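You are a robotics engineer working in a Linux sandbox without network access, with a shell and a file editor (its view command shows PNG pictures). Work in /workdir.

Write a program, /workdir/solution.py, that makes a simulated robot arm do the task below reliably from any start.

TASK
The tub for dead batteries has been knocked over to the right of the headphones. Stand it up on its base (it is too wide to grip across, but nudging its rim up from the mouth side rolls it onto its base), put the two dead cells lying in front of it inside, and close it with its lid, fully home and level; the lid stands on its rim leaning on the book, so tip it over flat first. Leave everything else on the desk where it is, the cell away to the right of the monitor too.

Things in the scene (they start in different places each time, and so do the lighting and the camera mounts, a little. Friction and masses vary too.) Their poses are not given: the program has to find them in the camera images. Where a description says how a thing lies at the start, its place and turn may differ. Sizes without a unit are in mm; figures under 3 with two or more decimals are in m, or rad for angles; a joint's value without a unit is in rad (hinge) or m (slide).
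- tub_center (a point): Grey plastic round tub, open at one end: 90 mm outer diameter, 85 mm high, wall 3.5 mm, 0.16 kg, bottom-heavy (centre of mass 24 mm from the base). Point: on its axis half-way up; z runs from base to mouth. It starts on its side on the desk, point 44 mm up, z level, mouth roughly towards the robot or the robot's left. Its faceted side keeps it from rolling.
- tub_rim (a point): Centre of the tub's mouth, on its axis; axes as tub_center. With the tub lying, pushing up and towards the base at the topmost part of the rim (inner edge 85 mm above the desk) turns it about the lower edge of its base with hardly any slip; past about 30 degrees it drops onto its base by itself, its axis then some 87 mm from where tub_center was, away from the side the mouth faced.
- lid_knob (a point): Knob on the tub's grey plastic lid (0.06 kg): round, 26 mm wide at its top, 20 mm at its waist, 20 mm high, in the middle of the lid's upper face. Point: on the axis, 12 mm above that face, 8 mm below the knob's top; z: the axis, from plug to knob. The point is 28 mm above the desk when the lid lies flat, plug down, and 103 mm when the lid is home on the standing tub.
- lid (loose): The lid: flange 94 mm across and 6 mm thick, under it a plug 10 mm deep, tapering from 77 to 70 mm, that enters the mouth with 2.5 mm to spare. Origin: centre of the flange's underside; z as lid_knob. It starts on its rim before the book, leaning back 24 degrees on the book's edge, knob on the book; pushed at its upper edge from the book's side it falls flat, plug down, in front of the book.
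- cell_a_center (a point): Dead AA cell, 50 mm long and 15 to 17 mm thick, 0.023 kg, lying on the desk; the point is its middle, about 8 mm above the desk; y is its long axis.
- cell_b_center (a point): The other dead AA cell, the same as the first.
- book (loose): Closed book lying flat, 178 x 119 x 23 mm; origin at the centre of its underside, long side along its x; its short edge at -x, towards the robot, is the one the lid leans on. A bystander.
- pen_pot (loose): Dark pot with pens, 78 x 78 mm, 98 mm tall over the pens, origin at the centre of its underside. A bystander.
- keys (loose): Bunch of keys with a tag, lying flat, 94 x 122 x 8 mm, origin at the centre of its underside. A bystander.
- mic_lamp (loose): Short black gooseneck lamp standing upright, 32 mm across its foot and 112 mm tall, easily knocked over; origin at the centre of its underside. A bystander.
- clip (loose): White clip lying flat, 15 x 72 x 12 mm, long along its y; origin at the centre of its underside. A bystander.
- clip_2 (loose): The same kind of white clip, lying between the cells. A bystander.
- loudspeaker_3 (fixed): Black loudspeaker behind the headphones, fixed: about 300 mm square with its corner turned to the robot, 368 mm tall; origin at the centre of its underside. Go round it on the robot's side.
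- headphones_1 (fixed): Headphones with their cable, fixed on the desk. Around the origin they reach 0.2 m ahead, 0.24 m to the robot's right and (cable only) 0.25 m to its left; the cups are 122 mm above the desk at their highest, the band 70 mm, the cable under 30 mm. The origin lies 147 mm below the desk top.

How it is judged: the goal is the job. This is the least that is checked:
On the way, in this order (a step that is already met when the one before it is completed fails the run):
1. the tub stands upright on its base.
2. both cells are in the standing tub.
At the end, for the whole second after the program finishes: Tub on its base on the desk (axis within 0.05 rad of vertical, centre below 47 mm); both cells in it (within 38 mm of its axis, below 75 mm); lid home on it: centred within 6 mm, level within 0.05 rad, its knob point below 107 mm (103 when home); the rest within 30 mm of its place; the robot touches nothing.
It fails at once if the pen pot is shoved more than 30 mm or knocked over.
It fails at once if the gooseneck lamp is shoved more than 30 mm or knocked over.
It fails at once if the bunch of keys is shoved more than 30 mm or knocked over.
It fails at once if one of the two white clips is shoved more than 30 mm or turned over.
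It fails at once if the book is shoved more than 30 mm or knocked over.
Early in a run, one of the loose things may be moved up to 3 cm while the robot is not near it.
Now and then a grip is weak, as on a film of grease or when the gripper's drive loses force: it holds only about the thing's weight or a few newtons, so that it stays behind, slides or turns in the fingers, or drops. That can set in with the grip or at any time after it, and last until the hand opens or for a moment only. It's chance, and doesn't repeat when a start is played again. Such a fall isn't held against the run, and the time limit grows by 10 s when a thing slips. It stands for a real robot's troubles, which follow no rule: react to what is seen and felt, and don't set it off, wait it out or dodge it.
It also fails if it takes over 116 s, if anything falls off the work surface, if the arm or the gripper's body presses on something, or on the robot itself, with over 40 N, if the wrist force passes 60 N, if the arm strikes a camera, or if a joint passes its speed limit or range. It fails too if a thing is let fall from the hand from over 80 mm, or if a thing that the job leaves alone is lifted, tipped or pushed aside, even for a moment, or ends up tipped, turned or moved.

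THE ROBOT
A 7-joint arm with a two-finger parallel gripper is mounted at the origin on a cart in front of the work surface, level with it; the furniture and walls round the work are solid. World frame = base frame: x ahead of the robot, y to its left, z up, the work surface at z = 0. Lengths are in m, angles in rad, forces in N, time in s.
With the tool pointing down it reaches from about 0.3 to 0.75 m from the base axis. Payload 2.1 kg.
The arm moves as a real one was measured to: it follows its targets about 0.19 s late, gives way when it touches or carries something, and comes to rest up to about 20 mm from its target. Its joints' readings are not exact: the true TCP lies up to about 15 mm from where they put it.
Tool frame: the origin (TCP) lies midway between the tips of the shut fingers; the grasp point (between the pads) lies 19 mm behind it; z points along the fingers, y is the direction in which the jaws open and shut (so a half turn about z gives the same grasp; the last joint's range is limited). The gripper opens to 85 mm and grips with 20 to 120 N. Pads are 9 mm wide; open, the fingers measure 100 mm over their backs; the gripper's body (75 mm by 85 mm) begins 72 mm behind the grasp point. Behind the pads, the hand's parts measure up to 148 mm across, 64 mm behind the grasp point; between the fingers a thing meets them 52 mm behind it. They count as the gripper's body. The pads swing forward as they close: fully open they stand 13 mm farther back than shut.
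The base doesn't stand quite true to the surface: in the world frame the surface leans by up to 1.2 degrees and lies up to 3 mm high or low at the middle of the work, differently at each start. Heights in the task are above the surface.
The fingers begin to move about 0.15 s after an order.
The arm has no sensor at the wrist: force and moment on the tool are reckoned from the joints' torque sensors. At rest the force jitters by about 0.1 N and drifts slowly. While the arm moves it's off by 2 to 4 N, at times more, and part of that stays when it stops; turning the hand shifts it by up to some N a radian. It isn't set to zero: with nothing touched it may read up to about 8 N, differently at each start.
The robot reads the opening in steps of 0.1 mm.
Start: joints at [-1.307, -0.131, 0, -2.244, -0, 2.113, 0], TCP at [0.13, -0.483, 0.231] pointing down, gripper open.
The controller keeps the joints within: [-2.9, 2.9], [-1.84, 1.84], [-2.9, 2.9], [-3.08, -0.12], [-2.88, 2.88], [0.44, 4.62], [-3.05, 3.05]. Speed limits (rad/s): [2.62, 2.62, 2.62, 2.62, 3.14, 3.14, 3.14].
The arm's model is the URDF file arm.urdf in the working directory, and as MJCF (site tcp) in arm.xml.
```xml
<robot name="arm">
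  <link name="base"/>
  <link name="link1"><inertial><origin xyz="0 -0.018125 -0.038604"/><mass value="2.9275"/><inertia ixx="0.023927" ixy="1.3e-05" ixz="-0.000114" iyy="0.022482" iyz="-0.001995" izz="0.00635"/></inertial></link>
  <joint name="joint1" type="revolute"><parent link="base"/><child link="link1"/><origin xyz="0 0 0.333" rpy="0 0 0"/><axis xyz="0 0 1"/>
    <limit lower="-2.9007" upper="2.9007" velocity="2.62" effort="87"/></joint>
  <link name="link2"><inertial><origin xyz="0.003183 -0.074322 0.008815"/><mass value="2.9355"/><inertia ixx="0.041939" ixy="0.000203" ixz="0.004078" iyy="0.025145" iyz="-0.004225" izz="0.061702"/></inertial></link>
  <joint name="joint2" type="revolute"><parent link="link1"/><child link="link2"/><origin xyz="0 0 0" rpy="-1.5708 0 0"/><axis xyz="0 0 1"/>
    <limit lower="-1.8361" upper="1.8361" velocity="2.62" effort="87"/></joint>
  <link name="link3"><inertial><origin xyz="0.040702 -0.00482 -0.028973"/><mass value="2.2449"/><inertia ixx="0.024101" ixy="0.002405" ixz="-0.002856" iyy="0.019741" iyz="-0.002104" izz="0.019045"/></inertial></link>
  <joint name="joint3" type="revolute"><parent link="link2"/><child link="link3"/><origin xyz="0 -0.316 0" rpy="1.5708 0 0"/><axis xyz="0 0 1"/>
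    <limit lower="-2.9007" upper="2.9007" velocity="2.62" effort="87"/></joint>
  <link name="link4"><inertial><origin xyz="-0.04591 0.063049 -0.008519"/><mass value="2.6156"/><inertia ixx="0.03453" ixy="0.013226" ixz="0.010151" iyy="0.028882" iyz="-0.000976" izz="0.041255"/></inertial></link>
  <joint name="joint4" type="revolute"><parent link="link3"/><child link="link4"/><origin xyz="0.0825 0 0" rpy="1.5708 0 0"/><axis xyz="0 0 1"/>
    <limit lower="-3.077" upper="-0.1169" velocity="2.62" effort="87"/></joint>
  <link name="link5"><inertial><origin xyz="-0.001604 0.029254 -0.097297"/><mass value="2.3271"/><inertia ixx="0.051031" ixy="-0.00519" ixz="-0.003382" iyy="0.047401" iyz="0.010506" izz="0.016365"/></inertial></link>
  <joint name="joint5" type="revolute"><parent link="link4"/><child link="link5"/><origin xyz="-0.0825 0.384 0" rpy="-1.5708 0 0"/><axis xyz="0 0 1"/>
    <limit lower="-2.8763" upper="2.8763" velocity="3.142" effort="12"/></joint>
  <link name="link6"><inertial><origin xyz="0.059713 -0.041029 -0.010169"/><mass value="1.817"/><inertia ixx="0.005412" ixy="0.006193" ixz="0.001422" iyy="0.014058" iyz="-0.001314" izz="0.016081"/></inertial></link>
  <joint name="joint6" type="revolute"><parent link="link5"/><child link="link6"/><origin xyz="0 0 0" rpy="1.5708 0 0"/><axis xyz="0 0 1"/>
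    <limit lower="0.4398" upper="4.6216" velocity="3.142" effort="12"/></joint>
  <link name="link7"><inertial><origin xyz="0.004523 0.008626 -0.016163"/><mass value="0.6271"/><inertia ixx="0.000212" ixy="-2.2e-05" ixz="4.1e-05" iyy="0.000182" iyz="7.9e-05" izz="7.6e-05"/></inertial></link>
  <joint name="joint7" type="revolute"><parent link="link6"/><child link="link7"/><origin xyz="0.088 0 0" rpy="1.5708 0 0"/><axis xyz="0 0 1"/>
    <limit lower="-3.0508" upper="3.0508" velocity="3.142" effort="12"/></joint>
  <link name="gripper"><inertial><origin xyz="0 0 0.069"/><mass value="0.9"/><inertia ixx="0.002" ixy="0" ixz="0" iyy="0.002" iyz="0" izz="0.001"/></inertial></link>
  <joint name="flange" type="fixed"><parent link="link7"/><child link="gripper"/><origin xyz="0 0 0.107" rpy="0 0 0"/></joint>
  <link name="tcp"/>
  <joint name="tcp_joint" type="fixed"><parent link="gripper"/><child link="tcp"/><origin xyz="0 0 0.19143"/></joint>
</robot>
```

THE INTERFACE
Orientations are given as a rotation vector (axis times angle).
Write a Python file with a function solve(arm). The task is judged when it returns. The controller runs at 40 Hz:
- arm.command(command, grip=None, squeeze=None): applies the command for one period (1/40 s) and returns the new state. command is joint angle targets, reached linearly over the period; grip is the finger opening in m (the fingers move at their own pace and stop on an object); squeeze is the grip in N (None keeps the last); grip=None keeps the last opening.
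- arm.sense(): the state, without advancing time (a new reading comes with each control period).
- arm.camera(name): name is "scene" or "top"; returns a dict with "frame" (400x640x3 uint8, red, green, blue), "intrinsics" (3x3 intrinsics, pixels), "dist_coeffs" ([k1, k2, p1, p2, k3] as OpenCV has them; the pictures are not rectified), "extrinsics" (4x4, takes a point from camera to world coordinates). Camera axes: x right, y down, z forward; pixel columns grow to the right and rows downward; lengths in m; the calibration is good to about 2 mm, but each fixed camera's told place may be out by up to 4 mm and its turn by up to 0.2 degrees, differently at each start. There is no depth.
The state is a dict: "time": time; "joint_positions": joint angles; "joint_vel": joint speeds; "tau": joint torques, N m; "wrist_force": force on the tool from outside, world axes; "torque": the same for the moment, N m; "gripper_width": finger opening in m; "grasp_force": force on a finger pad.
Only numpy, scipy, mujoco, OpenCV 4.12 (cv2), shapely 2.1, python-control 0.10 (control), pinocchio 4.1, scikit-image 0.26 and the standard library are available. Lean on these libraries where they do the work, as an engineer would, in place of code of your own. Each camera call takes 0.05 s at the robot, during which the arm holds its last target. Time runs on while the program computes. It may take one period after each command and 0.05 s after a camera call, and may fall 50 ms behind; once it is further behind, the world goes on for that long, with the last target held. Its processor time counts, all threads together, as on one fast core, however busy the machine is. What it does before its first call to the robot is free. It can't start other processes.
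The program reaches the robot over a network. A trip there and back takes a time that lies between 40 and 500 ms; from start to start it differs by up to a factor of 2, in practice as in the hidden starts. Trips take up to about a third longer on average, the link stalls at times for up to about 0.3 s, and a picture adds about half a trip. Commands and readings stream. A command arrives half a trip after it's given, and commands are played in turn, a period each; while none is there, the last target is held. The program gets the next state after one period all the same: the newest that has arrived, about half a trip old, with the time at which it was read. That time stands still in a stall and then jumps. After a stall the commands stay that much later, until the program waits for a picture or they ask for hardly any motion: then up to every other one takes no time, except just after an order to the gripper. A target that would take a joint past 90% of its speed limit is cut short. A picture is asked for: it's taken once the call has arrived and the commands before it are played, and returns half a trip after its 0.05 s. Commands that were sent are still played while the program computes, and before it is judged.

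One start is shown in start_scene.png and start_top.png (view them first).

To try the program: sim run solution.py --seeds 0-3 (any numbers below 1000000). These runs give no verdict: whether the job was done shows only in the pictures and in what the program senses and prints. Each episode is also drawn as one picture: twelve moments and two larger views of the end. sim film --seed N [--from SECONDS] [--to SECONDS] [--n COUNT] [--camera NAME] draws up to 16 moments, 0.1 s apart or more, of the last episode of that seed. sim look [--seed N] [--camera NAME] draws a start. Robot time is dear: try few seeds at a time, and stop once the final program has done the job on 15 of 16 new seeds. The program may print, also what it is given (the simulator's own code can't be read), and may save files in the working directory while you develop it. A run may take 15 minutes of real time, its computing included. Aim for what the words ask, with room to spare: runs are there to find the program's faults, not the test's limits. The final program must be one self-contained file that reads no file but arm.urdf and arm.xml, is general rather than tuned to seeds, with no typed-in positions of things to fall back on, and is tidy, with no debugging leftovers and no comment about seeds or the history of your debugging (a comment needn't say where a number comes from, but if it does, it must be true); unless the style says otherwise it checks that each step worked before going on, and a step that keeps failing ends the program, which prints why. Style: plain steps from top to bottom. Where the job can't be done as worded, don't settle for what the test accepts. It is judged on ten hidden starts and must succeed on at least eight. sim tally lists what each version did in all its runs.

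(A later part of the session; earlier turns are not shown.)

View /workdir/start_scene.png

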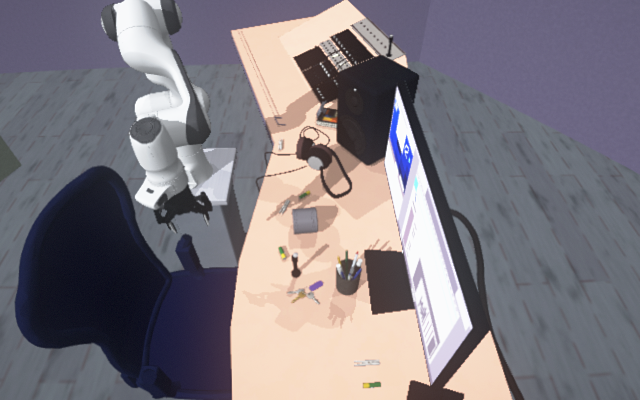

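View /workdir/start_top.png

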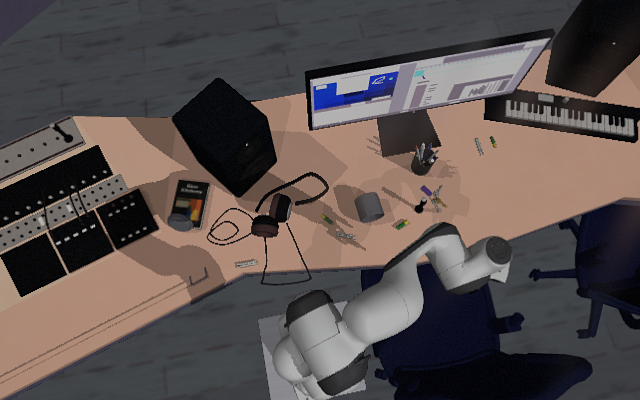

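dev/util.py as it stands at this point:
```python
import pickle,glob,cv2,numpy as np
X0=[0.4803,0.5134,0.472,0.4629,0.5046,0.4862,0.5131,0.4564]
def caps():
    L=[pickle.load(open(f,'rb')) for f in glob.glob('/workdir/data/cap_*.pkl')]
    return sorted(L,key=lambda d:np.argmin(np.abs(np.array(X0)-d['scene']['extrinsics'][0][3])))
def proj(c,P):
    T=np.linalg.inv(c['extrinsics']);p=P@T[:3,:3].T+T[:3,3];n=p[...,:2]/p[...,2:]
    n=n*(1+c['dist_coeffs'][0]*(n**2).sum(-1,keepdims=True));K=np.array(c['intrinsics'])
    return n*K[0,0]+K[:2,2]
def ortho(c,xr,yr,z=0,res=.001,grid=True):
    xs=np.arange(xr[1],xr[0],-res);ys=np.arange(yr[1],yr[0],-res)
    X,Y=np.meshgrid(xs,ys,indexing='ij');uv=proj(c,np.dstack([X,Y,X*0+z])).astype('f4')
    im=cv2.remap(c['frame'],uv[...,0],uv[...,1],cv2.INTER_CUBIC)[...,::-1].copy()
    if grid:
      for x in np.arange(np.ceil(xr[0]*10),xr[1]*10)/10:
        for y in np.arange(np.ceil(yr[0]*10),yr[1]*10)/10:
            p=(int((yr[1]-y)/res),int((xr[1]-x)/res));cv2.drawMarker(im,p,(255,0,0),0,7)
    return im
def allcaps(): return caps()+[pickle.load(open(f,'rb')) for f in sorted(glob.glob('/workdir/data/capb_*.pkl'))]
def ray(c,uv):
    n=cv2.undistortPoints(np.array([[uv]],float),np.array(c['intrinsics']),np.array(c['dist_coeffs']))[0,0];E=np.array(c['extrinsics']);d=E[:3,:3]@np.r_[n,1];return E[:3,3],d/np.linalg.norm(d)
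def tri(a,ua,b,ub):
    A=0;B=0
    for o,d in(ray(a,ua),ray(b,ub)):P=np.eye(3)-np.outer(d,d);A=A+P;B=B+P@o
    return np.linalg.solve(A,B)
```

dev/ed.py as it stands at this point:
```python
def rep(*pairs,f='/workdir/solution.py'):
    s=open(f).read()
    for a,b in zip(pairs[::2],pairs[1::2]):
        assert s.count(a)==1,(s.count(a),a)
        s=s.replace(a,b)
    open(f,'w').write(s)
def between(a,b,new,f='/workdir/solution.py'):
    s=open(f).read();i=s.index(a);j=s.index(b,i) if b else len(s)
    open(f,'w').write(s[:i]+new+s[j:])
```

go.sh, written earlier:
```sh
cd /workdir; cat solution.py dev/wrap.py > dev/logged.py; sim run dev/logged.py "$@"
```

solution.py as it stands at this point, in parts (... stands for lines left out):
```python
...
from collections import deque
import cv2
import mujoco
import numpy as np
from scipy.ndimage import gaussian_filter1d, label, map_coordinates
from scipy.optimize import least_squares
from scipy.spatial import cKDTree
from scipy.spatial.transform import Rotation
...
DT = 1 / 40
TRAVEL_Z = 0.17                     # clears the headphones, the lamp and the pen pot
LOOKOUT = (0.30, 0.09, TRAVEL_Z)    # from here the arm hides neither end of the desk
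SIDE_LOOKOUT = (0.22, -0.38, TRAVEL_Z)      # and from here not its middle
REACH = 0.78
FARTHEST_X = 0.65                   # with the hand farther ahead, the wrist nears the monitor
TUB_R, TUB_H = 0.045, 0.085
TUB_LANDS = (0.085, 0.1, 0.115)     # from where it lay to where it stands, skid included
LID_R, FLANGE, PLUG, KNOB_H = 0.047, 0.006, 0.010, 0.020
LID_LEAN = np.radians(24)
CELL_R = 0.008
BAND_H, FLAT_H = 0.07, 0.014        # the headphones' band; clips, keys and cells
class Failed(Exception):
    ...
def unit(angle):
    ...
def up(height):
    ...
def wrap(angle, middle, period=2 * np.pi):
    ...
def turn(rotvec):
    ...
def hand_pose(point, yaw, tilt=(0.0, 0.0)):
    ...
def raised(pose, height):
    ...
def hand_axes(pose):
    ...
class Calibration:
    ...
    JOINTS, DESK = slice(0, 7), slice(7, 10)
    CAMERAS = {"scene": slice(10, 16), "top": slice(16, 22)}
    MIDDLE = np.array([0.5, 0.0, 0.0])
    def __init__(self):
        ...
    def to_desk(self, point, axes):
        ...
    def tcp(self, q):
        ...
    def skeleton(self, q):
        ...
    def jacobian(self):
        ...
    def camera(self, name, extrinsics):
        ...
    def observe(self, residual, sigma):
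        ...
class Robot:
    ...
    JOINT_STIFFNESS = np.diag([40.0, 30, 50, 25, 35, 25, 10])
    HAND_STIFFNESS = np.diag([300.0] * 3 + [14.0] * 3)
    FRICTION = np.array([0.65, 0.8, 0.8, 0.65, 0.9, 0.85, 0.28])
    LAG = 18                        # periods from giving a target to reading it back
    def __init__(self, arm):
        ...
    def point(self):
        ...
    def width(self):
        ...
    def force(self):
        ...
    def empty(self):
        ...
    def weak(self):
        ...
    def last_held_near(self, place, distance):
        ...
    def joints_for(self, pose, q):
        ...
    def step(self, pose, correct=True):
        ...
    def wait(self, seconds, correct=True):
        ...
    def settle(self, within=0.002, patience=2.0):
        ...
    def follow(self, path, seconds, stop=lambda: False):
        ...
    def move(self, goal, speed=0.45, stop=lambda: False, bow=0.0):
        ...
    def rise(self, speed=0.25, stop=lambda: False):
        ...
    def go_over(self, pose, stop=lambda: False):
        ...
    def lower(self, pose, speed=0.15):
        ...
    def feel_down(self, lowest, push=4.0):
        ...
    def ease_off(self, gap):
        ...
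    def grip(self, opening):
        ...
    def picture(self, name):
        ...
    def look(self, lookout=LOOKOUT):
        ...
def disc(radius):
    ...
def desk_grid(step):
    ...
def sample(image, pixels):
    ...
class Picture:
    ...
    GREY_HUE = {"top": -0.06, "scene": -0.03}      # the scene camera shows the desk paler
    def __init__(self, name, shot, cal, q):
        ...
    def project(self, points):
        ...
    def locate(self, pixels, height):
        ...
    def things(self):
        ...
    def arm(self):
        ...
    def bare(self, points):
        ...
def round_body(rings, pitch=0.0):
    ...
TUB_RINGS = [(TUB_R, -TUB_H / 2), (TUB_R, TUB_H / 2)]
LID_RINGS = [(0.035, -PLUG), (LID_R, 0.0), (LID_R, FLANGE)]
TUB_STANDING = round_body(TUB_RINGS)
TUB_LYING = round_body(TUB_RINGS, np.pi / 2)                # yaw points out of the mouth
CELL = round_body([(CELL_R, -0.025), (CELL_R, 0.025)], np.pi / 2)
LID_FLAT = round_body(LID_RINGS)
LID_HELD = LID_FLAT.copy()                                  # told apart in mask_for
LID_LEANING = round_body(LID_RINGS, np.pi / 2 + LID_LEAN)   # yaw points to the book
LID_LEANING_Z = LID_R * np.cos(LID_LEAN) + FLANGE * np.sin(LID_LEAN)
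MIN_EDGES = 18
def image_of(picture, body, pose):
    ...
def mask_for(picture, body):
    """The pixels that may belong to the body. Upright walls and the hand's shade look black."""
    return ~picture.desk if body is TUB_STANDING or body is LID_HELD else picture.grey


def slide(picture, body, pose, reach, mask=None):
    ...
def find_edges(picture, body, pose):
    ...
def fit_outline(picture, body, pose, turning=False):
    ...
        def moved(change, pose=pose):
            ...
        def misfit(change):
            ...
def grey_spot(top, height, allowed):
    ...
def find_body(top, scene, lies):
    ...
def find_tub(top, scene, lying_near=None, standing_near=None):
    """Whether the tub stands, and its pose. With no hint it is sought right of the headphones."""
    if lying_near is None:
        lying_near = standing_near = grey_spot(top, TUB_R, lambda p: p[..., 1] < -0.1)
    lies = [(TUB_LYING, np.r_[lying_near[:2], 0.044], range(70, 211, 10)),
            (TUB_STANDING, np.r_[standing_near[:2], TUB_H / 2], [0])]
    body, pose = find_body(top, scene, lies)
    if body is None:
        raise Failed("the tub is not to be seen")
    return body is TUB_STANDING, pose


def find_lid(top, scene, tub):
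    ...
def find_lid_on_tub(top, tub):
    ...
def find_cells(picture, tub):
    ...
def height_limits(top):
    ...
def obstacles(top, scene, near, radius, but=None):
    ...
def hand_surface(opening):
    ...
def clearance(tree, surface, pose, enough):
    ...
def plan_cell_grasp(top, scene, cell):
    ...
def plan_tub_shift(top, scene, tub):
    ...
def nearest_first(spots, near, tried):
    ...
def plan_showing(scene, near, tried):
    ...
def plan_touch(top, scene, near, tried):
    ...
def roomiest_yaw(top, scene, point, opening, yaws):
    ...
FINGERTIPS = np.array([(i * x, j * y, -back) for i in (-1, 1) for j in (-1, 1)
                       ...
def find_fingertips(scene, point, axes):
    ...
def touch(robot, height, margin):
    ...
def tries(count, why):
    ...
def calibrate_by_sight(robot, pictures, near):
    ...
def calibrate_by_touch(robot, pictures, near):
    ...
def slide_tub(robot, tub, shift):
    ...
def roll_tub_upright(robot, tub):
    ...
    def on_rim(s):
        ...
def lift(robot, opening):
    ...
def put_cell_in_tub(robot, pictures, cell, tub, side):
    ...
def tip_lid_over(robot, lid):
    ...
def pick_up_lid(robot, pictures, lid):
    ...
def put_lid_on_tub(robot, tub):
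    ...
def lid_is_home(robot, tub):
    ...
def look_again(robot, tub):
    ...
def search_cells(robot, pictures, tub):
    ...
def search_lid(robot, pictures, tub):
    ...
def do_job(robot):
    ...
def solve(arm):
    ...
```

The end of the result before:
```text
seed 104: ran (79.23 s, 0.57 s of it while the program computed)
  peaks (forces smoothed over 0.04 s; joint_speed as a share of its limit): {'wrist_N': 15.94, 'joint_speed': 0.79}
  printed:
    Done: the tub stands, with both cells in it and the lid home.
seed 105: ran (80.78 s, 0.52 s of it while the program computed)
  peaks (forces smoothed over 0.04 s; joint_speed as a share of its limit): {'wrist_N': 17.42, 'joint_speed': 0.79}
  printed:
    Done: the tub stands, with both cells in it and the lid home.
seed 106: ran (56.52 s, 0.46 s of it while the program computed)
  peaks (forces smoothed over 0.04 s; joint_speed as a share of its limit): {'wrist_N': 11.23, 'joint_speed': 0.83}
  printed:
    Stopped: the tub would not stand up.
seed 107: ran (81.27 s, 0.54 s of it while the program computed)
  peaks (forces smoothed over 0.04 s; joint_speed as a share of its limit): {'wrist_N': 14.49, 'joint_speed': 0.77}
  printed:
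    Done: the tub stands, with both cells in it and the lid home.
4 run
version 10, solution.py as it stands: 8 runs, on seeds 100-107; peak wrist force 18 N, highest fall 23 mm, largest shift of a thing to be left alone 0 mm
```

```bash
cd /workdir; ls -t pics | head -4; cp $(ls -t pics/*_106.png | head -1) /tmp/f106.png
```

View /tmp/f106.png

```text
film_46_107.png
film_46_106.png
film_46_105.png
film_46_104.png
```

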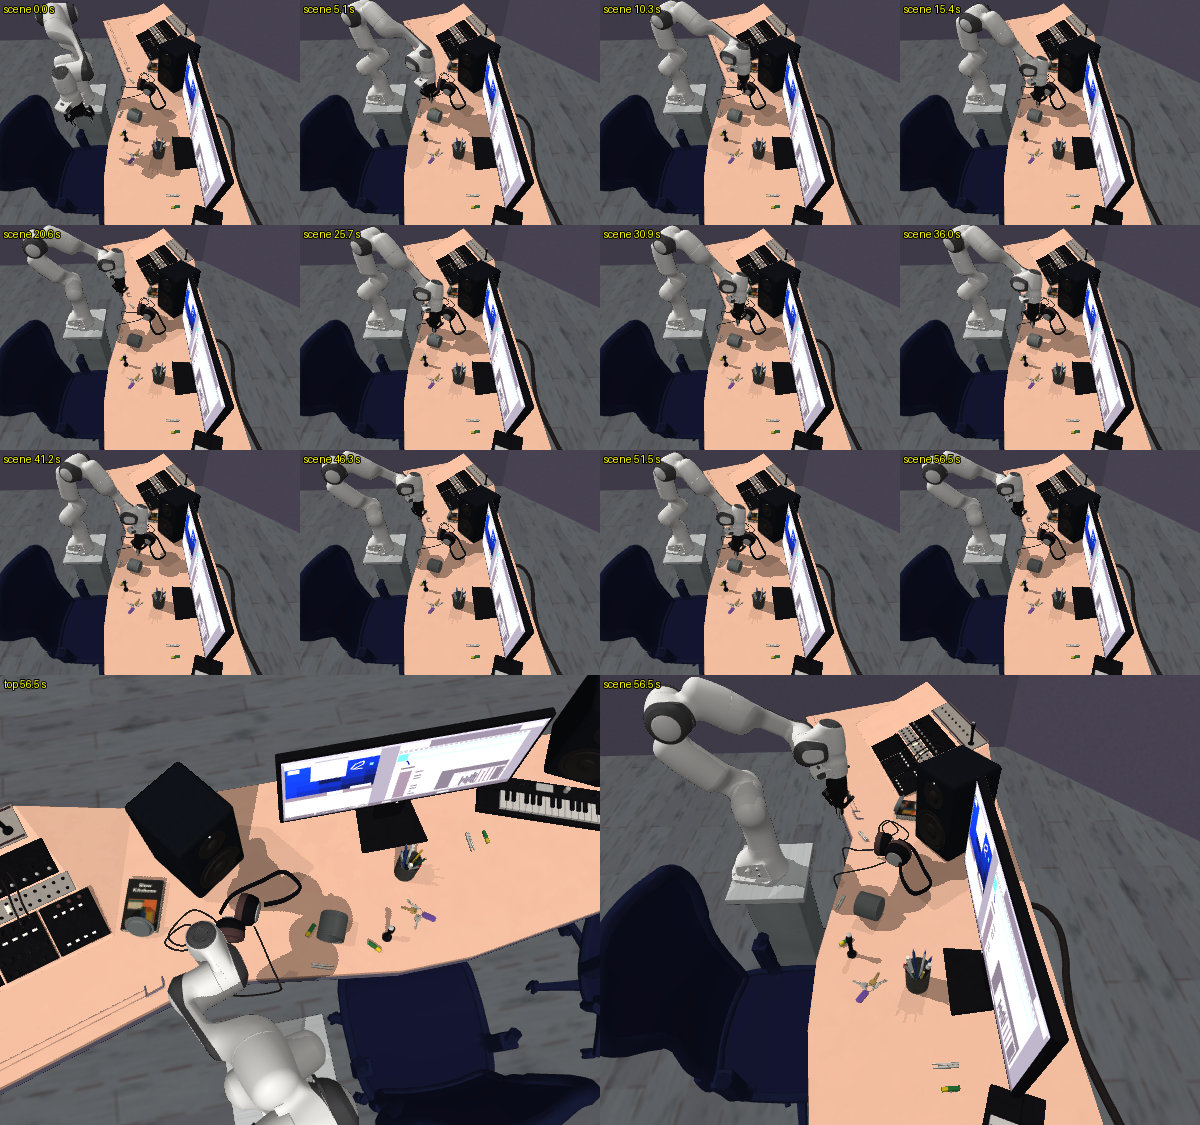

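```bash
cd /workdir/dev; sh go.sh --seeds 106 | cut -c1-150 | head -70; cat t9.py; cat show.py
```

```text
seed 106: ran (57.41 s, 0.46 s of it while the program computed)
  peaks (forces smoothed over 0.04 s; joint_speed as a share of its limit): {'wrist_N': 11.23, 'joint_speed': 0.83}
  printed:
       2.8 find_tub (True, array([ 0.401 , -0.2503,  0.0425,  0.    ]))
       2.8 plan_showing [ 0.385  -0.245   0.17   -1.5708  0.      0.    ]
       5.1 find_fingertips [ 1. -2.]
       5.1   obs [-1.  2.] -> [-0.   0.1] 
       5.1 plan_touch [ 0.475 -0.17   0.    -2.8    0.     0.   ]
       8.8   feel [ 474.1 -173.1   -0.3] [-0.9 -3.1 10. ]
       8.8   obs [-0.3] -> [-0.] 
      11.6   obs [-10.3 -21. ] -> [-0.6 -1. ] 
      11.6 find_tub (False, array([ 0.4078, -0.2375,  0.044 ,  1.1635]))
      11.6 plan_tub_shift 0.0
      14.3   settle 0.4s [-0.3 -2.7 -7.4]
      17.3 roll_tub_upright None
      19.9   obs [1. 1.] -> [0.5 0.5] 
      19.9 find_tub (False, array([ 0.4086, -0.2359,  0.044 ,  1.1724]))
      19.9 plan_tub_shift 0.0
      23.1   settle 1.0s [-3.3  2.1 -1.6]
      26.1 roll_tub_upright None
      28.7   obs [-0.7 -2. ] -> [-0.5 -1.3] 
      28.7 find_tub (False, array([ 0.4078, -0.2376,  0.044 ,  1.1832]))
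      28.7 plan_tub_shift 0.0
      32.0   settle 1.0s [-3.   2.5 -1.2]
      35.0 roll_tub_upright None
      37.5   obs [-0.5 -0.5] -> [-0.4 -0.4] 
      37.5 find_tub (False, array([ 0.4083, -0.2364,  0.044 ,  1.1796]))
      37.5 plan_tub_shift 0.0
      40.6   settle 0.8s [-3.5  1.8 -1.3]
      43.6 roll_tub_upright None
      46.2   obs [-1.2 -2.2] -> [-0.9 -1.8] 
      46.2 find_tub (False, array([ 0.4069, -0.2387,  0.044 ,  1.1649]))
      46.2 plan_tub_shift 0.0
      49.3   settle 0.8s [-3.9  0.7 -0.4]
      52.3 roll_tub_upright None
      54.9   obs [-0.9 -1.6] -> [-0.8 -1.3] 
      54.9 find_tub (False, array([ 0.4073, -0.2385,  0.044 ,  1.1604]))
    Stopped: the tub would not stand up.
      54.9 END
    tag -0.0639 cal [-0.0045 -0.0047 -0.0042  0.0027 -0.0016  0.0012  0.      0.0056 -0.004  -0.0005]
seed 106 drawn, picture: /workdir/pics/film_47_106.png
1 run
from util import allcaps
from show import *
T=[]
for i,d in enumerate(allcaps()):
    cal=Calibration();q=d['s']['joint_positions'];t,s=Picture('top',d['top'],cal,q),Picture('scene',d['scene'],cal,q)
    st,tub=find_tub(t,s);print(i,end=': ');sh=plan_tub_shift(t,s,tub);print('->',sh)
    u=t.project(tub[:3]).astype(int);x,y=u[0]-55,u[1]-55;im=cv2.resize(d['top']['frame'][y:y+110,x:x+120,::-1],None,fx=3,fy=3,interpolation=cv2.INTER_CUBIC)
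    for k,c in((0,(0,0,255)),(sh,(0,255,0))):cv2.polylines(im,[np.int32((t.project(round_body([(.045,0)])+np.r_[tub[:2],0]+(k-.11)*unit(tub[3]))-[x,y]+.5)*3)],True,c)
    T.append(im)
cv2.imwrite('/tmp/a.png',np.vstack([np.hstack(T[i:i+5]) for i in range(0,20,5)]))
import sys,pickle,cv2,numpy as np
sys.path.insert(0,'/workdir')
from solution import *
np.set_printoptions(precision=4,suppress=True,linewidth=200)
def load(tag):return pickle.load(open(f'/workdir/data/run_{tag}.pkl','rb'))
def pic(L,i):
    n,shot,s,x=L['pics'][i];c=Calibration();c.x=x;return Picture(n,shot,c,s['joint_positions'])
def plot(L,a,b):
    import matplotlib;matplotlib.use('Agg');import matplotlib.pyplot as plt
    c=Calibration();R=[]
    for p,s,x,o in L['steps']:
        if a<s['time']<b:c.x=x;R.append(np.r_[s['time'],p[:3],c.tcp(s['joint_positions'])[0],s['wrist_force'],s['gripper_width'],s['grasp_force']])
    R=np.array(R);f,ax=plt.subplots(5,1,figsize=(18,13))
    for j in range(3):ax[j].plot(R[:,0],R[:,1+j],R[:,0],R[:,4+j])
    ax[3].plot(R[:,0],R[:,7:10]);ax[4].plot(R[:,0],R[:,10]*1e3,R[:,0],R[:,11]);[x.grid() for x in ax];plt.tight_layout();plt.savefig('/tmp/p.png',dpi=90)
if __name__=='__main__':
    L=load(sys.argv[1]);print([(i,p[0],round(p[2]['time'],1)) for i,p in enumerate(L['pics'])])
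    if sys.argv[2]=='plot':plot(L,float(sys.argv[3]),float(sys.argv[4]))
    else:
        T=[]
        for i in map(int,sys.argv[2:]):
            n,shot=L['pics'][i][:2];f=shot['frame'][...,::-1];f=f[130:310,150:460] if n=='top' else f[90:270,170:480]
            T.append(cv2.resize(f,None,fx=3,fy=3,interpolation=cv2.INTER_CUBIC))
        if len(T)%2:T.append(T[0]*0)
        cv2.imwrite('/tmp/a.png',np.vstack([np.hstack(T[i:i+2]) for i in range(0,len(T),2)]))
```

```bash
cd /workdir/dev; cat > t10.py <<'EOF'
from show import *
L=load('-0.0639');T=[]
for i in (0,1,3,4):
    p=pic(L,i);f=L['pics'][i][1]['frame'][...,::-1]
    u=p.project(np.array([.405,-.245,.044])).astype(int);w=np.s_[u[1]-35:u[1]+35,u[0]-35:u[0]+35]
    m=np.dstack([p.grey,p.cell,p.desk]).astype(np.uint8)*255
    wm=np.dstack([np.clip(p.warmth*500+80,0,255)]*3).astype(np.uint8)
    T.append(np.vstack([cv2.resize(a[w],None,fx=5,fy=5,interpolation=cv2.INTER_NEAREST) for a in (np.clip(f*1.5,0,255).astype(np.uint8),m,wm)]))
    print(p.name,f[u[1],u[0]],f[u[1]+30,u[0]+30])
cv2.imwrite('/tmp/a.png',np.hstack(T))
top,scene=pic(L,3),pic(L,4)
spot=grey_spot(top,TUB_R,lambda p:p[...,1]<-.1);print(spot)
for y in range(70,211,10):
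    sc,pose=slide(top,TUB_LYING,np.r_[spot[:2],.044,np.radians(y)],11)
    n,pose=fit_outline(top,TUB_LYING,pose,True);s2,o=slide(scene,TUB_LYING,pose,5);n2,o=fit_outline(scene,TUB_LYING,o)
    print(y,round(sc,2),n,pose,round(s2,2),n2,o)
EOF
python t10.py
```

View /tmp/a.png

```text
top [61 62 59] [137 160 203]
scene [97 97 91] [210 232 253]
top [61 61 59] [138 159 204]
scene [100  99  93] [211 232 253]
[ 0.4   -0.25   0.045]
70 0.82 34 [ 0.4016 -0.2494  0.044   1.1635] 0.68 34 [ 0.4119 -0.2283  0.044   1.1635]
80 0.79 36 [ 0.4017 -0.2491  0.044   1.1648] 0.68 34 [ 0.4118 -0.2283  0.044   1.1648]
90 0.73 35 [ 0.402  -0.2491  0.044   1.17  ] 0.68 34 [ 0.4118 -0.2283  0.044   1.17  ]
100 0.7 32 [ 0.4017 -0.2474  0.044   1.2314] 0.68 41 [ 0.4107 -0.2279  0.044   1.2314]
110 0.69 12 [ 0.395  -0.2517  0.044   2.1118] 0.68 20 [ 0.4035 -0.2533  0.044   2.1118]
120 0.71 59 [ 0.4005 -0.2509  0.044   2.6996] 0.79 98 [ 0.4047 -0.2518  0.044   2.6996]
130 0.74 89 [ 0.4007 -0.2504  0.044   2.7307] 0.81 99 [ 0.4048 -0.2518  0.044   2.7307]
140 0.77 87 [ 0.4007 -0.2505  0.044   2.7333] 0.8 99 [ 0.4048 -0.2517  0.044   2.7333]
150 0.78 86 [ 0.4007 -0.2505  0.044   2.7336] 0.8 99 [ 0.4048 -0.2517  0.044   2.7336]
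160 0.78 86 [ 0.4007 -0.2505  0.044   2.7347] 0.8 99 [ 0.4048 -0.2517  0.044   2.7347]
170 0.77 86 [ 0.4007 -0.2504  0.044   2.7344] 0.8 99 [ 0.4048 -0.2517  0.044   2.7344]
180 0.74 85 [ 0.4007 -0.2504  0.044   2.7354] 0.8 99 [ 0.4048 -0.2517  0.044   2.7354]
190 0.72 76 [ 0.4006 -0.2507  0.044   2.7483] 0.8 98 [ 0.4048 -0.2517  0.044   2.7483]
200 0.7 20 [ 0.3996 -0.2542  0.044   2.9751] 0.84 29 [ 0.405  -0.2519  0.044   2.9751]
210 0.71 11 [ 0.403  -0.2535  0.044   3.9916] 0.67 17 [ 0.4024 -0.2491  0.044   3.9916]
```

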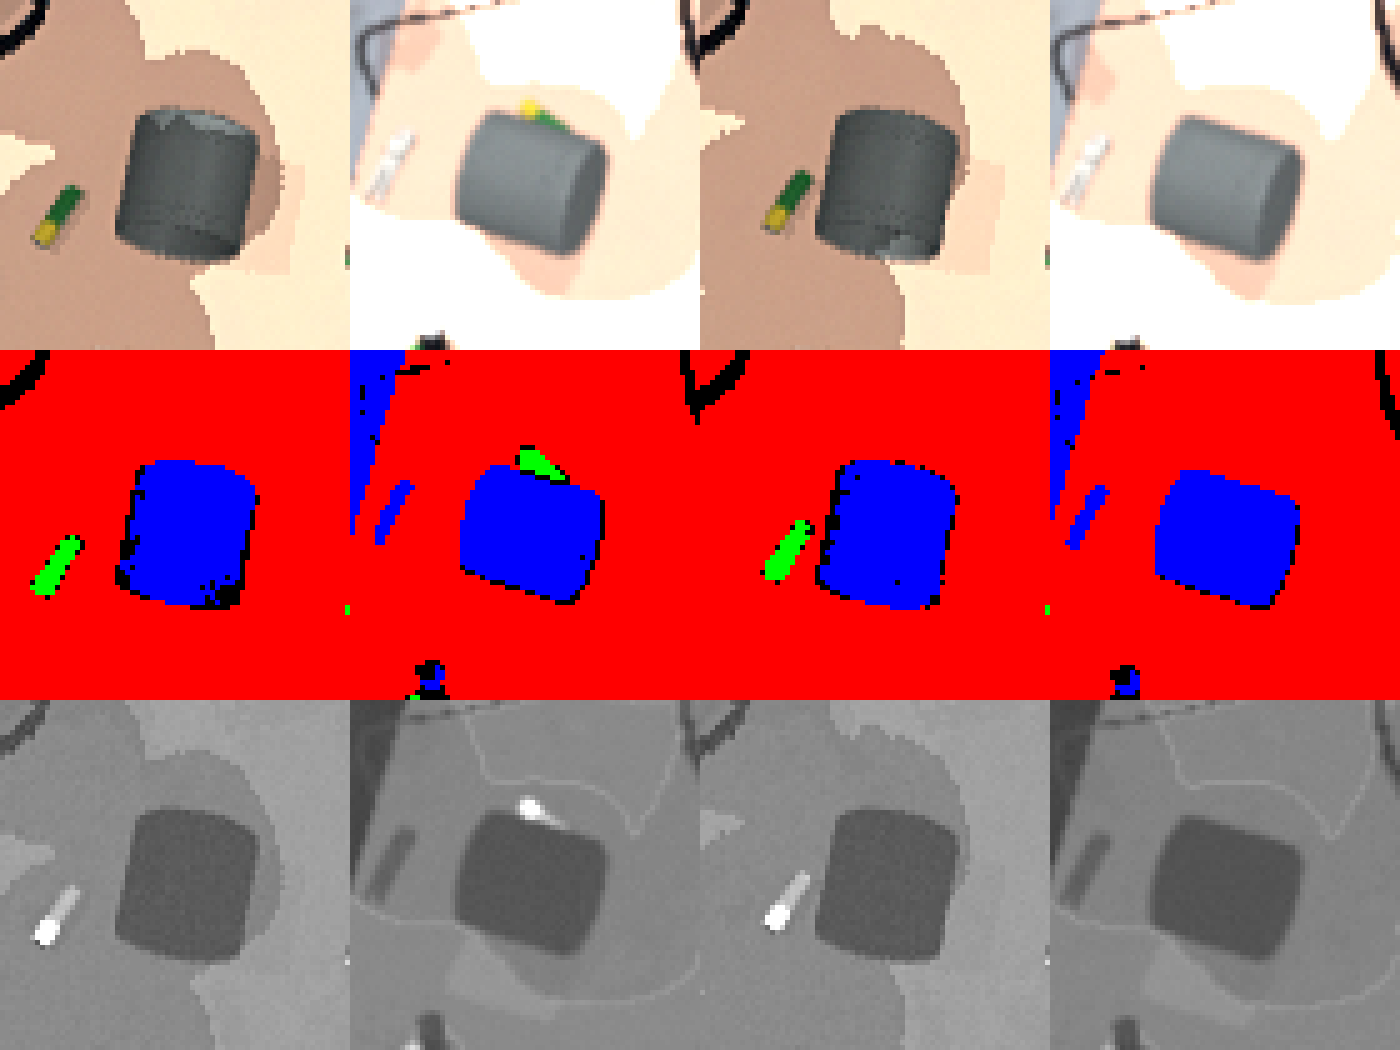

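```bash
cd /workdir/dev; cat > t11.py <<'EOF'
from util import allcaps
from show import *
import solution as S,glob,time
def hyp(top,scene,body,place,yaws):
    score,pose=max((slide(top,body,np.r_[place,y],11) for y in np.radians(yaws)),key=lambda f:f[0])
    n,pose=fit_outline(top,body,pose,len(yaws)>1);s2,o=slide(scene,body,pose,5);n2,o=fit_outline(scene,body,o)
    return score+s2+(n+n2)/100,score,n,n2,pose
pairs=[]
for i,d in enumerate(allcaps()):
    cal=Calibration();q=d['s']['joint_positions'];pairs.append((f'c{i}',Picture('top',d['top'],cal,q),Picture('scene',d['scene'],cal,q)))
for f in sorted(glob.glob('../data/run_*.pkl')):
    tag=f.split('run_')[1][:-4];L=load(tag);P=L['pics'];k=0
    for i in range(len(P)-1):
        if P[i][0]=='top' and k<6:pairs.append((f'{tag}/{i}',pic(L,i),pic(L,i+1)));k+=1
old=S.mask_for
for name,t,s in pairs:
    spot=grey_spot(t,TUB_R,lambda p:p[...,1]<-.1);out=name.ljust(11)
    for mode in(0,1):
        S.mask_for=old if mode==0 else (lambda p,b:~p.desk&~p.cell)
        H=[hyp(t,s,TUB_LYING,np.r_[spot[:2],.044],range(a,a+50,10)) for a in(70,120,170)];st=hyp(t,s,TUB_STANDING,np.r_[spot[:2],.0425],[0])
        H.sort(key=lambda h:-h[0]);oth=[h[0] for h in H if abs(h[4][3]-H[0][4][3])>.3]
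        out+=' | ly %.2f (%.2f %3d %3d) yaw %.2f  other %.2f  st %.2f'%(*H[0][:4],H[0][4][3],max(oth+[0]),st[0])
    print(out)
EOF
python t11.py
```

```text
c0          | ly 3.37 (0.89  92  76) yaw 2.71  other 2.19  st 2.25 | ly 3.59 (0.90  91  92) yaw 2.71  other 2.34  st 2.25
c1          | ly 3.69 (0.87 101  92) yaw 3.21  other 2.25  st 2.15 | ly 3.70 (0.89 101  92) yaw 3.21  other 2.25  st 2.15
c2          | ly 3.70 (0.86  94 107) yaw 2.04  other 2.10  st 2.29 | ly 3.77 (0.90  95 107) yaw 2.04  other 2.05  st 2.29
c3          | ly 3.62 (0.88 101  85) yaw 2.59  other 2.27  st 2.26 | ly 3.63 (0.89 101  85) yaw 2.59  other 2.25  st 2.26
c4          | ly 3.60 (0.89  91  96) yaw 1.76  other 2.04  st 2.39 | ly 3.74 (0.91  99  99) yaw 1.76  other 1.99  st 2.39
c5          | ly 2.92 (0.86  87  52) yaw 2.45  other 0.00  st 2.04 | ly 3.45 (0.89  95  77) yaw 2.45  other 0.00  st 2.04
c6          | ly 3.82 (0.91  98 107) yaw 2.27  other 2.19  st 2.17 | ly 3.85 (0.92  99 107) yaw 2.27  other 2.20  st 2.17
c7          | ly 2.42 (0.76  77  31) yaw 2.08  other 1.91  st 2.32 | ly 3.24 (0.92  92  52) yaw 2.09  other 2.38  st 2.32
c8          | ly 3.82 (0.89 100 104) yaw 1.98  other 2.18  st 2.25 | ly 3.83 (0.90 100 104) yaw 1.98  other 2.19  st 2.25
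c9          | ly 3.82 (0.87  96 111) yaw 1.89  other 2.39  st 2.36 | ly 3.83 (0.88  96 111) yaw 1.89  other 2.38  st 2.36
c10         | ly 3.54 (0.90  94  88) yaw 2.90  other 1.88  st 2.18 | ly 3.66 (0.91 100  88) yaw 2.90  other 1.95  st 2.18
c11         | ly 3.66 (0.88  94 103) yaw 2.17  other 2.12  st 2.20 | ly 3.75 (0.90  98 103) yaw 2.18  other 1.88  st 2.20
c12         | ly 3.03 (0.85  92  61) yaw 2.26  other 1.90  st 2.11 | ly 3.35 (0.89  98  72) yaw 2.26  other 2.02  st 2.11
c13         | ly 3.46 (0.85  76  98) yaw 2.42  other 2.16  st 2.02 | ly 3.80 (0.92 100  98) yaw 2.42  other 1.86  st 2.02
c14         | ly 3.52 (0.87  97  83) yaw 2.92  other 1.96  st 2.04 | ly 3.71 (0.90 101  91) yaw 2.92  other 2.12  st 2.04
c15         | ly 3.64 (0.88  84 109) yaw 1.82  other 2.17  st 2.46 | ly 3.82 (0.92  97 109) yaw 1.82  other 2.28  st 2.46
c16         | ly 3.45 (0.85  90  91) yaw 2.61  other 2.08  st 2.18 | ly 3.62 (0.89  99  91) yaw 2.61  other 2.14  st 2.18
c17         | ly 3.50 (0.88  81  99) yaw 2.58  other 2.14  st 2.09 | ly 3.60 (0.90  86  99) yaw 2.58  other 2.26  st 2.09
c18         | ly 3.58 (0.91  92  84) yaw 1.97  other 1.99  st 2.29 | ly 3.64 (0.92  95  85) yaw 1.97  other 2.01  st 2.29
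c19         | ly 3.23 (0.79  72  86) yaw 2.00  other 2.28  st 2.26 | ly 3.56 (0.89  94  86) yaw 2.00  other 2.15  st 2.26
-0.0017/0   | ly 3.82 (0.90  99 107) yaw 2.27  other 2.20  st 2.14 | ly 3.83 (0.90  99 107) yaw 2.27  other 2.22  st 2.14
-0.0017/3   | ly 3.86 (0.93 100 108) yaw 2.27  other 2.32  st 2.24 | ly 3.87 (0.94 100 108) yaw 2.27  other 2.18  st 2.24
-0.0017/5   | ly 3.82 (0.89  99 107) yaw 2.27  other 2.14  st 2.18 | ly 3.84 (0.90 100 107) yaw 2.27  other 2.01  st 2.18
-0.0017/7   | ly 1.96 (0.76  21  27) yaw 2.47  other 1.83  st 3.64 | ly 2.20 (0.82  38  28) yaw 2.44  other 0.00  st 3.64
-0.0017/9   | ly 1.83 (0.66  24  23) yaw 2.72  other 1.75  st 3.63 | ly 2.18 (0.71  37  36) yaw 1.01  other 2.01  st 3.55
-0.0017/11  | ly 1.70 (0.59  21  25) yaw 2.73  other 1.69  st 3.60 | ly 2.09 (0.66  37  36) yaw 1.03  other 1.94  st 3.45
-0.0114/0   | ly 3.56 (0.88  92  92) yaw 2.71  other 2.29  st 2.22 | ly 3.63 (0.90  92  94) yaw 2.71  other 2.28  st 2.22
-0.0114/3   | ly 3.48 (0.89  92  85) yaw 2.71  other 2.30  st 2.24 | ly 3.53 (0.90  92  86) yaw 2.71  other 2.29  st 2.25
-0.0114/5   | ly 2.30 (0.82  28  44) yaw 1.14  other 2.20  st 3.56 | ly 2.33 (0.81  30  44) yaw 1.12  other 2.18  st 3.56
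-0.0114/7   | ly 2.26 (0.80  25  43) yaw 1.16  other 2.11  st 3.57 | ly 2.31 (0.81  28  44) yaw 1.11  other 2.23  st 3.57
-0.0114/9   | ly 2.11 (0.69  22  44) yaw 1.16  other 2.01  st 3.43 | ly 2.17 (0.71  27  42) yaw 1.13  other 2.14  st 3.36
-0.0114/11  | ly 2.01 (0.60  22  45) yaw 1.16  other 1.88  st 3.47 | ly 2.09 (0.66  26  42) yaw 1.10  other 2.07  st 3.34
-0.0154/0   | ly 3.63 (0.88  94 102) yaw 2.17  other 1.99  st 2.10 | ly 3.71 (0.90  98 102) yaw 2.17  other 1.89  st 2.10
-0.0154/3   | ly 3.68 (0.90  95 102) yaw 2.17  other 2.14  st 2.14 | ly 3.74 (0.90  98 102) yaw 2.17  other 1.91  st 2.14
-0.0154/6   | ly 1.84 (0.51   0  54) yaw 1.22  other 1.67  st 3.59 | ly 2.40 (0.80  36  45) yaw 1.13  other 2.21  st 3.59
-0.0154/8   | ly 2.03 (0.48  11  69) yaw 1.36  other 1.84  st 3.53 | ly 2.29 (0.75  33  46) yaw 1.15  other 2.08  st 3.46
-0.0154/10  | ly 1.92 (0.37  14  70) yaw 1.38  other 1.59  st 3.55 | ly 2.26 (0.71  35  47) yaw 1.15  other 2.05  st 3.43
-0.0154/13  | ly 1.89 (0.39  12  69) yaw 1.38  other 1.57  st 3.56 | ly 2.25 (0.70  35  47) yaw 1.15  other 2.07  st 3.44
-0.0231/0   | ly 2.49 (0.77  80  34) yaw 2.09  other 1.93  st 2.28 | ly 3.25 (0.91  94  52) yaw 2.09  other 2.43  st 2.28
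-0.0231/3   | ly 2.66 (0.76  79  53) yaw 2.09  other 1.93  st 2.22 | ly 3.22 (0.91  93  50) yaw 2.09  other 2.38  st 2.22
-0.0231/5   | ly 2.41 (0.77  84  25) yaw 2.11  other 1.98  st 2.24 | ly 3.36 (0.92  96  59) yaw 2.10  other 2.25  st 2.24
-0.0231/7   | ly 0.71 (0.44   0   0) yaw 1.22  other 0.71  st 3.46 | ly 2.21 (0.82  48  21) yaw 2.52  other 2.17  st 3.46
-0.0231/9   | ly 0.57 (0.30   0   0) yaw 2.79  other 0.56  st 3.43 | ly 2.09 (0.73  35  31) yaw 1.02  other 2.03  st 3.36
-0.0231/11  | ly 0.67 (0.29   0  14) yaw 2.62  other 0.54  st 3.45 | ly 2.09 (0.71  36  32) yaw 1.03  other 2.02  st 3.35
-0.0310/0   | ly 3.71 (0.86  94 107) yaw 2.04  other 2.15  st 2.24 | ly 3.78 (0.90  95 107) yaw 2.04  other 2.03  st 2.24
-0.0310/3   | ly 3.70 (0.88  91 107) yaw 2.04  other 1.91  st 2.26 | ly 3.78 (0.90  95 107) yaw 2.04  other 1.97  st 2.26
-0.0310/5   | ly 3.63 (0.86  93 100) yaw 2.04  other 2.05  st 2.18 | ly 3.74 (0.90  99 100) yaw 2.04  other 2.13  st 2.18
-0.0310/8   | ly 1.98 (0.68  23  32) yaw 2.09  other 1.83  st 3.41 | ly 2.21 (0.77  38  33) yaw 0.93  other 2.07  st 3.41
-0.0310/10  | ly 1.89 (0.62  24  33) yaw 2.06  other 1.63  st 3.37 | ly 2.09 (0.72  37  31) yaw 0.93  other 1.98  st 3.31
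-0.0310/12  | ly 1.78 (0.53  23  35) yaw 2.06  other 1.52  st 3.37 | ly 1.96 (0.64  36  28) yaw 0.92  other 1.88  st 3.24
-0.0335/0   | ly 2.93 (0.85  87  52) yaw 2.45  other 0.00  st 2.05 | ly 3.49 (0.89  95  81) yaw 2.45  other 0.00  st 2.05
-0.0335/3   | ly 2.93 (0.86  86  53) yaw 2.45  other 0.00  st 2.00 | ly 3.43 (0.90  96  73) yaw 2.45  other 0.00  st 2.00
-0.0335/5   | ly 1.67 (0.42   0  57) yaw 1.22  other 1.22  st 3.61 | ly 2.60 (0.82  32  66) yaw 1.25  other 2.37  st 3.61
-0.0335/7   | ly 1.50 (0.32   0  51) yaw 1.22  other 1.27  st 3.58 | ly 2.48 (0.76  33  61) yaw 1.21  other 2.33  st 3.54
-0.0335/9   | ly 1.43 (0.24   0  56) yaw 1.40  other 0.95  st 3.57 | ly 2.42 (0.70  32  65) yaw 1.24  other 2.34  st 3.47
-0.0335/12  | ly 1.39 (0.25   0  51) yaw 1.22  other 0.98  st 3.57 | ly 2.37 (0.68  35  58) yaw 1.20  other 2.29  st 3.47
-0.0425/0   | ly 3.55 (0.88  95  85) yaw 2.59  other 2.22  st 2.25 | ly 3.63 (0.89 101  85) yaw 2.59  other 2.25  st 2.25
-0.0425/3   | ly 3.49 (0.88 100  72) yaw 2.58  other 2.22  st 2.27 | ly 3.51 (0.90 101  72) yaw 2.59  other 2.23  st 2.28
-0.0425/5   | ly 1.98 (0.74  26  25) yaw 2.24  other 1.95  st 3.61 | ly 2.27 (0.80  31  39) yaw 1.02  other 2.10  st 3.61
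-0.0425/7   | ly 1.95 (0.67  13  41) yaw 1.15  other 1.81  st 3.66 | ly 2.19 (0.75  34  37) yaw 1.03  other 2.04  st 3.59
-0.0425/9   | ly 1.83 (0.61  12  40) yaw 1.10  other 1.61  st 3.64 | ly 2.10 (0.70  30  39) yaw 1.04  other 1.87  st 3.53
-0.0425/12  | ly 1.84 (0.61  13  40) yaw 1.11  other 1.72  st 3.64 | ly 2.10 (0.69  28  40) yaw 1.12  other 1.87  st 3.53
-0.0639/0   | ly 3.17 (0.75  76  89) yaw 2.73  other 2.10  st 2.11 | ly 3.61 (0.88 101  88) yaw 2.74  other 2.50  st 2.08
-0.0639/3   | ly 3.43 (0.78  86  99) yaw 2.73  other 2.18  st 2.09 | ly 3.72 (0.87 102  99) yaw 2.73  other 2.46  st 2.09
-0.0639/5   | ly 3.29 (0.74  76  98) yaw 2.73  other 2.23  st 2.05 | ly 3.70 (0.87 101  98) yaw 2.74  other 2.42  st 2.05
-0.0639/7   | ly 3.34 (0.76  78  99) yaw 2.73  other 2.15  st 2.08 | ly 3.70 (0.87 101  98) yaw 2.74  other 2.47  st 2.08
-0.0639/9   | ly 3.29 (0.76  76  99) yaw 2.74  other 2.18  st 2.08 | ly 3.72 (0.87 102  99) yaw 2.74  other 2.46  st 2.08
-0.0639/11  | ly 3.54 (0.81  95  97) yaw 2.74  other 2.32  st 2.05 | ly 3.71 (0.87 102  97) yaw 2.74  other 2.42  st 2.05
0.0113/0    | ly 3.61 (0.89  91  98) yaw 1.76  other 2.04  st 2.40 | ly 3.74 (0.91  99  99) yaw 1.76  other 2.02  st 2.40
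0.0113/3    | ly 3.63 (0.88  91 101) yaw 1.77  other 2.12  st 2.53 | ly 3.75 (0.90  99 101) yaw 1.77  other 2.16  st 2.53
0.0113/5    | ly 3.63 (0.88  89 103) yaw 1.77  other 2.15  st 2.49 | ly 3.78 (0.90  99 103) yaw 1.77  other 2.17  st 2.49
0.0113/7    | ly 1.66 (0.46  13  33) yaw 1.17  other 1.42  st 3.19 | ly 2.14 (0.80  42  19) yaw 2.48  other 2.09  st 3.24
0.0113/9    | ly 1.55 (0.39  13  34) yaw 1.19  other 1.29  st 3.17 | ly 2.03 (0.74  42  18) yaw 2.48  other 0.00  st 3.15
0.0113/11   | ly 1.37 (0.36   0  36) yaw 1.22  other 1.35  st 3.14 | ly 2.07 (0.71  45  24) yaw 2.51  other 0.00  st 3.09
0.0175/0    | ly 3.70 (0.87 101  94) yaw 3.20  other 2.26  st 2.16 | ly 3.72 (0.89 101  94) yaw 3.20  other 2.25  st 2.19
0.0175/3    | ly 3.75 (0.90 101  97) yaw 3.20  other 2.24  st 2.29 | ly 3.76 (0.91 101  97) yaw 3.20  other 2.29  st 2.29
0.0175/5    | ly 2.14 (0.75  13  46) yaw 1.28  other 1.88  st 3.57 | ly 2.28 (0.81  30  40) yaw 1.17  other 2.06  st 3.57
0.0175/7    | ly 2.13 (0.75  12  46) yaw 1.29  other 1.87  st 3.58 | ly 2.28 (0.82  29  40) yaw 1.18  other 2.06  st 3.58
0.0175/9    | ly 2.08 (0.63  17  48) yaw 1.29  other 1.83  st 3.55 | ly 2.19 (0.72  32  39) yaw 1.16  other 1.98  st 3.48
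0.0175/11   | ly 1.77 (0.53  10  38) yaw 1.14  other 1.73  st 3.52 | ly 2.15 (0.65  35  39) yaw 1.16  other 1.94  st 3.37
```

```bash
cd /workdir/dev; python - <<'EOF'
from ed import *
rep('''    return ~picture.desk if body is TUB_STANDING or body is LID_HELD else picture.grey
''','''    return picture.grey if body is LID_FLAT or body is LID_LEANING else ~picture.desk
''',
'''"""The pixels that may belong to the body. Upright walls and the hand's shade look black."""''',
'''"""The pixels that may belong to the body. The tub's walls and the held lid can look black."""''',
'''    lies = [(TUB_LYING, np.r_[lying_near[:2], 0.044], range(70, 211, 10)),
            (TUB_STANDING, np.r_[standing_near[:2], TUB_H / 2], [0])]
''','''    # Lying, it looks nearly square, so each sector of yaws gets a fit of its own.
    lies = [(TUB_LYING, np.r_[lying_near[:2], 0.044], range(first, first + 50, 10))
            for first in (70, 120, 170)]
    lies.append((TUB_STANDING, np.r_[standing_near[:2], TUB_H / 2], [0]))
''')
EOF
cat > t12.py <<'EOF'
from util import allcaps
from show import *
import solution as S,glob,time
def hyp(top,scene,body,place,yaws):
    score,pose=max((slide(top,body,np.r_[place,y],11) for y in np.radians(yaws)),key=lambda f:f[0])
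    n,pose=fit_outline(top,body,pose,len(yaws)>1);s2,o=slide(scene,body,pose,5);n2,o=fit_outline(scene,body,o)
    return score+s2+(n+n2)/100,score,n,n2,pose
pairs=[]
for i,d in enumerate(allcaps()):
    cal=Calibration();q=d['s']['joint_positions'];pairs.append((f'c{i}',Picture('top',d['top'],cal,q),Picture('scene',d['scene'],cal,q)))
for f in sorted(glob.glob('../data/run_*.pkl')):
    tag=f.split('run_')[1][:-4];L=load(tag);P=L['pics'];I=[i for i in range(len(P)-1) if P[i][0]=='top']
    for i in I[-4:-1]:pairs.append((f'{tag}/{i}',pic(L,i),pic(L,i+1)))
for name,t,s in pairs:
    spot=grey_spot(t,.03,lambda p:p[...,1]>0.1);out=name.ljust(11)
    a=hyp(t,s,LID_LEANING,np.r_[spot[:2],LID_LEANING_Z],range(-40,31,10));b=hyp(t,s,LID_FLAT,np.r_[spot[:2],PLUG],[0])
    l=sample(t.light,image_of(t,.6*LID_FLAT,np.r_[spot,0]))
    t0=time.process_time();st,tub=find_tub(t,s);t0=time.process_time()-t0
    print(out,'lean %.2f (%.2f %3d %3d)'%a[:4],'yaw %.2f'%a[4][3],'flat %.2f (%.2f %3d %3d)'%b[:4],'light %.2f %.2f'%tuple(np.percentile(l,[20,80])),st,'%.3f'%t0)
EOF
python t12.py
```

```text
c0          lean 1.91 (0.86  27  26) yaw -0.24 flat 1.10 (0.65  24   0) light 0.37 0.41 False 0.088
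c1          lean 1.95 (0.88  31  24) yaw -0.24 flat 1.27 (0.64  27   0) light 0.32 0.42 False 0.084
c2          lean 1.99 (0.85  33  17) yaw -0.21 flat 1.27 (0.69  33   0) light 0.34 0.41 False 0.090
c3          lean 1.98 (0.86  30  21) yaw -0.29 flat 1.22 (0.67  24   0) light 0.39 0.49 False 0.091
c4          lean 1.90 (0.88  33  17) yaw -0.28 flat 1.27 (0.68  33   0) light 0.35 0.41 False 0.087
c5          lean 1.89 (0.85  40  20) yaw -0.29 flat 1.19 (0.68  27   0) light 0.34 0.41 False 0.093
c6          lean 1.96 (0.89  29  18) yaw -0.21 flat 1.25 (0.69  24   0) light 0.30 0.42 False 0.091
c7          lean 1.93 (0.85  32  23) yaw -0.11 flat 1.26 (0.69  28   0) light 0.32 0.42 False 0.081
c8          lean 1.89 (0.84  38  19) yaw -0.39 flat 1.27 (0.64  33   0) light 0.27 0.33 False 0.089
c9          lean 2.23 (0.88  42  30) yaw -0.22 flat 1.25 (0.68  27   0) light 0.38 0.41 False 0.090
c10         lean 2.06 (0.90  37  20) yaw -0.16 flat 1.35 (0.71  33   0) light 0.43 0.48 False 0.086
c11         lean 1.93 (0.87  36  19) yaw -0.24 flat 1.28 (0.68  31   0) light 0.32 0.44 False 0.089
c12         lean 1.73 (0.82  36  20) yaw -0.35 flat 1.16 (0.64  27   0) light 0.28 0.37 False 0.087
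c13         lean 1.99 (0.86  38  25) yaw -0.33 flat 1.11 (0.64  20   0) light 0.28 0.35 False 0.086
c14         lean 2.18 (0.87  35  25) yaw -0.09 flat 1.38 (0.72  35   0) light 0.43 0.48 False 0.084
c15         lean 1.90 (0.85  40  20) yaw -0.26 flat 1.20 (0.65  28   0) light 0.26 0.34 False 0.095
c16         lean 1.96 (0.85  27  23) yaw -0.14 flat 1.29 (0.72  29   0) light 0.34 0.47 False 0.094
c17         lean 1.89 (0.82  22  26) yaw -0.18 flat 1.24 (0.66  22   0) light 0.26 0.36 False 0.093
c18         lean 2.12 (0.86  31  24) yaw -0.18 flat 1.27 (0.72  24   0) light 0.42 0.48 False 0.085
c19         lean 2.01 (0.75  35  30) yaw -0.12 flat 1.07 (0.61  15   0) light 0.37 0.40 False 0.088
-0.0017/9   lean 2.03 (0.88  28  22) yaw -0.24 flat 1.25 (0.68  21   0) light 0.30 0.41 True 0.092
-0.0017/11  lean 1.95 (0.88  29  19) yaw -0.24 flat 1.26 (0.70  24   0) light 0.30 0.41 True 0.091
-0.0017/14  lean 1.62 (0.81  17   8) yaw 0.68 flat 3.10 (0.94  82  52) light 0.63 0.65 True 0.091
-0.0114/14  lean 1.60 (0.81  19   7) yaw 0.68 flat 3.12 (0.90  85  51) light 0.58 0.59 True 0.091
-0.0114/16  lean 1.72 (0.82  20  17) yaw 0.62 flat 3.12 (0.89  85  52) light 0.58 0.59 True 0.088
-0.0114/19  lean 0.92 (0.70  19   0) yaw 0.45 flat 0.86 (0.67  15   0) light 0.70 0.90 True 0.086
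-0.0154/8   lean 1.90 (0.85  37  19) yaw -0.23 flat 1.28 (0.69  31   0) light 0.32 0.44 True 0.089
-0.0154/10  lean 1.92 (0.85  36  20) yaw -0.23 flat 1.29 (0.68  31   0) light 0.32 0.43 True 0.087
-0.0154/13  lean 1.60 (0.82  15   7) yaw 0.68 flat 3.06 (0.91  82  53) light 0.73 0.75 True 0.088
-0.0231/9   lean 1.92 (0.85  29  24) yaw -0.09 flat 1.28 (0.70  27   0) light 0.32 0.42 True 0.090
-0.0231/11  lean 1.91 (0.85  31  23) yaw -0.06 flat 1.32 (0.70  29   0) light 0.32 0.45 True 0.096
-0.0231/14  lean 1.74 (0.82  18  24) yaw 0.67 flat 3.03 (0.88  86  52) light 0.58 0.59 True 0.091
-0.0310/10  lean 1.97 (0.84  34  17) yaw -0.20 flat 1.32 (0.69  35   0) light 0.35 0.40 True 0.089
-0.0310/12  lean 1.97 (0.83  33  18) yaw -0.19 flat 1.32 (0.69  35   0) light 0.35 0.40 True 0.088
-0.0310/15  lean 1.69 (0.84  24   9) yaw 0.65 flat 2.99 (0.88  75  51) light 0.63 0.65 True 0.087
-0.0335/7   lean 1.92 (0.84  41  20) yaw -0.31 flat 1.18 (0.68  27   0) light 0.34 0.44 True 0.088
-0.0335/9   lean 1.89 (0.84  39  20) yaw -0.30 flat 1.19 (0.67  27   0) light 0.34 0.43 True 0.090
-0.0335/12  lean 1.53 (0.83  16   4) yaw 0.64 flat 2.99 (0.90  82  52) light 0.64 0.65 True 0.089
-0.0425/9   lean 1.90 (0.86  28  22) yaw -0.32 flat 1.24 (0.68  24   0) light 0.39 0.46 True 0.092
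-0.0425/12  lean 1.59 (0.81  18   6) yaw 0.64 flat 3.18 (0.92  83  52) light 0.66 0.68 True 0.093
-0.0425/15  lean 0.93 (0.69  19   0) yaw 0.45 flat 0.93 (0.67  21   0) light 0.71 0.93 True 0.087
-0.0639/9   lean 1.90 (0.85  29  22) yaw -0.15 flat 1.16 (0.63  26   0) light 0.45 0.47 False 0.098
-0.0639/11  lean 1.95 (0.86  32  23) yaw -0.24 flat 1.14 (0.64  24   0) light 0.44 0.47 False 0.099
-0.0639/13  lean 1.92 (0.85  30  22) yaw -0.22 flat 1.15 (0.63  25   0) light 0.45 0.47 False 0.101
0.0113/9    lean 1.83 (0.87  32  17) yaw -0.28 flat 1.29 (0.69  32   0) light 0.35 0.40 True 0.095
0.0113/11   lean 1.67 (0.87  32   0) yaw -0.27 flat 1.27 (0.68  33   0) light 0.35 0.40 True 0.091
0.0113/14   lean 1.63 (0.81  18  12) yaw 0.66 flat 3.09 (0.92  85  52) light 0.61 0.62 True 0.097
0.0175/11   lean 1.93 (0.89  32  21) yaw -0.28 flat 1.28 (0.66  27   0) light 0.33 0.45 True 0.092
0.0175/14   lean 1.62 (0.79  18  10) yaw 0.74 flat 3.09 (0.90  84  51) light 0.56 0.57 True 0.093
0.0175/16   lean 1.61 (0.80  16   8) yaw 0.73 flat 3.14 (0.91  86  52) light 0.56 0.57 True 0.090
```

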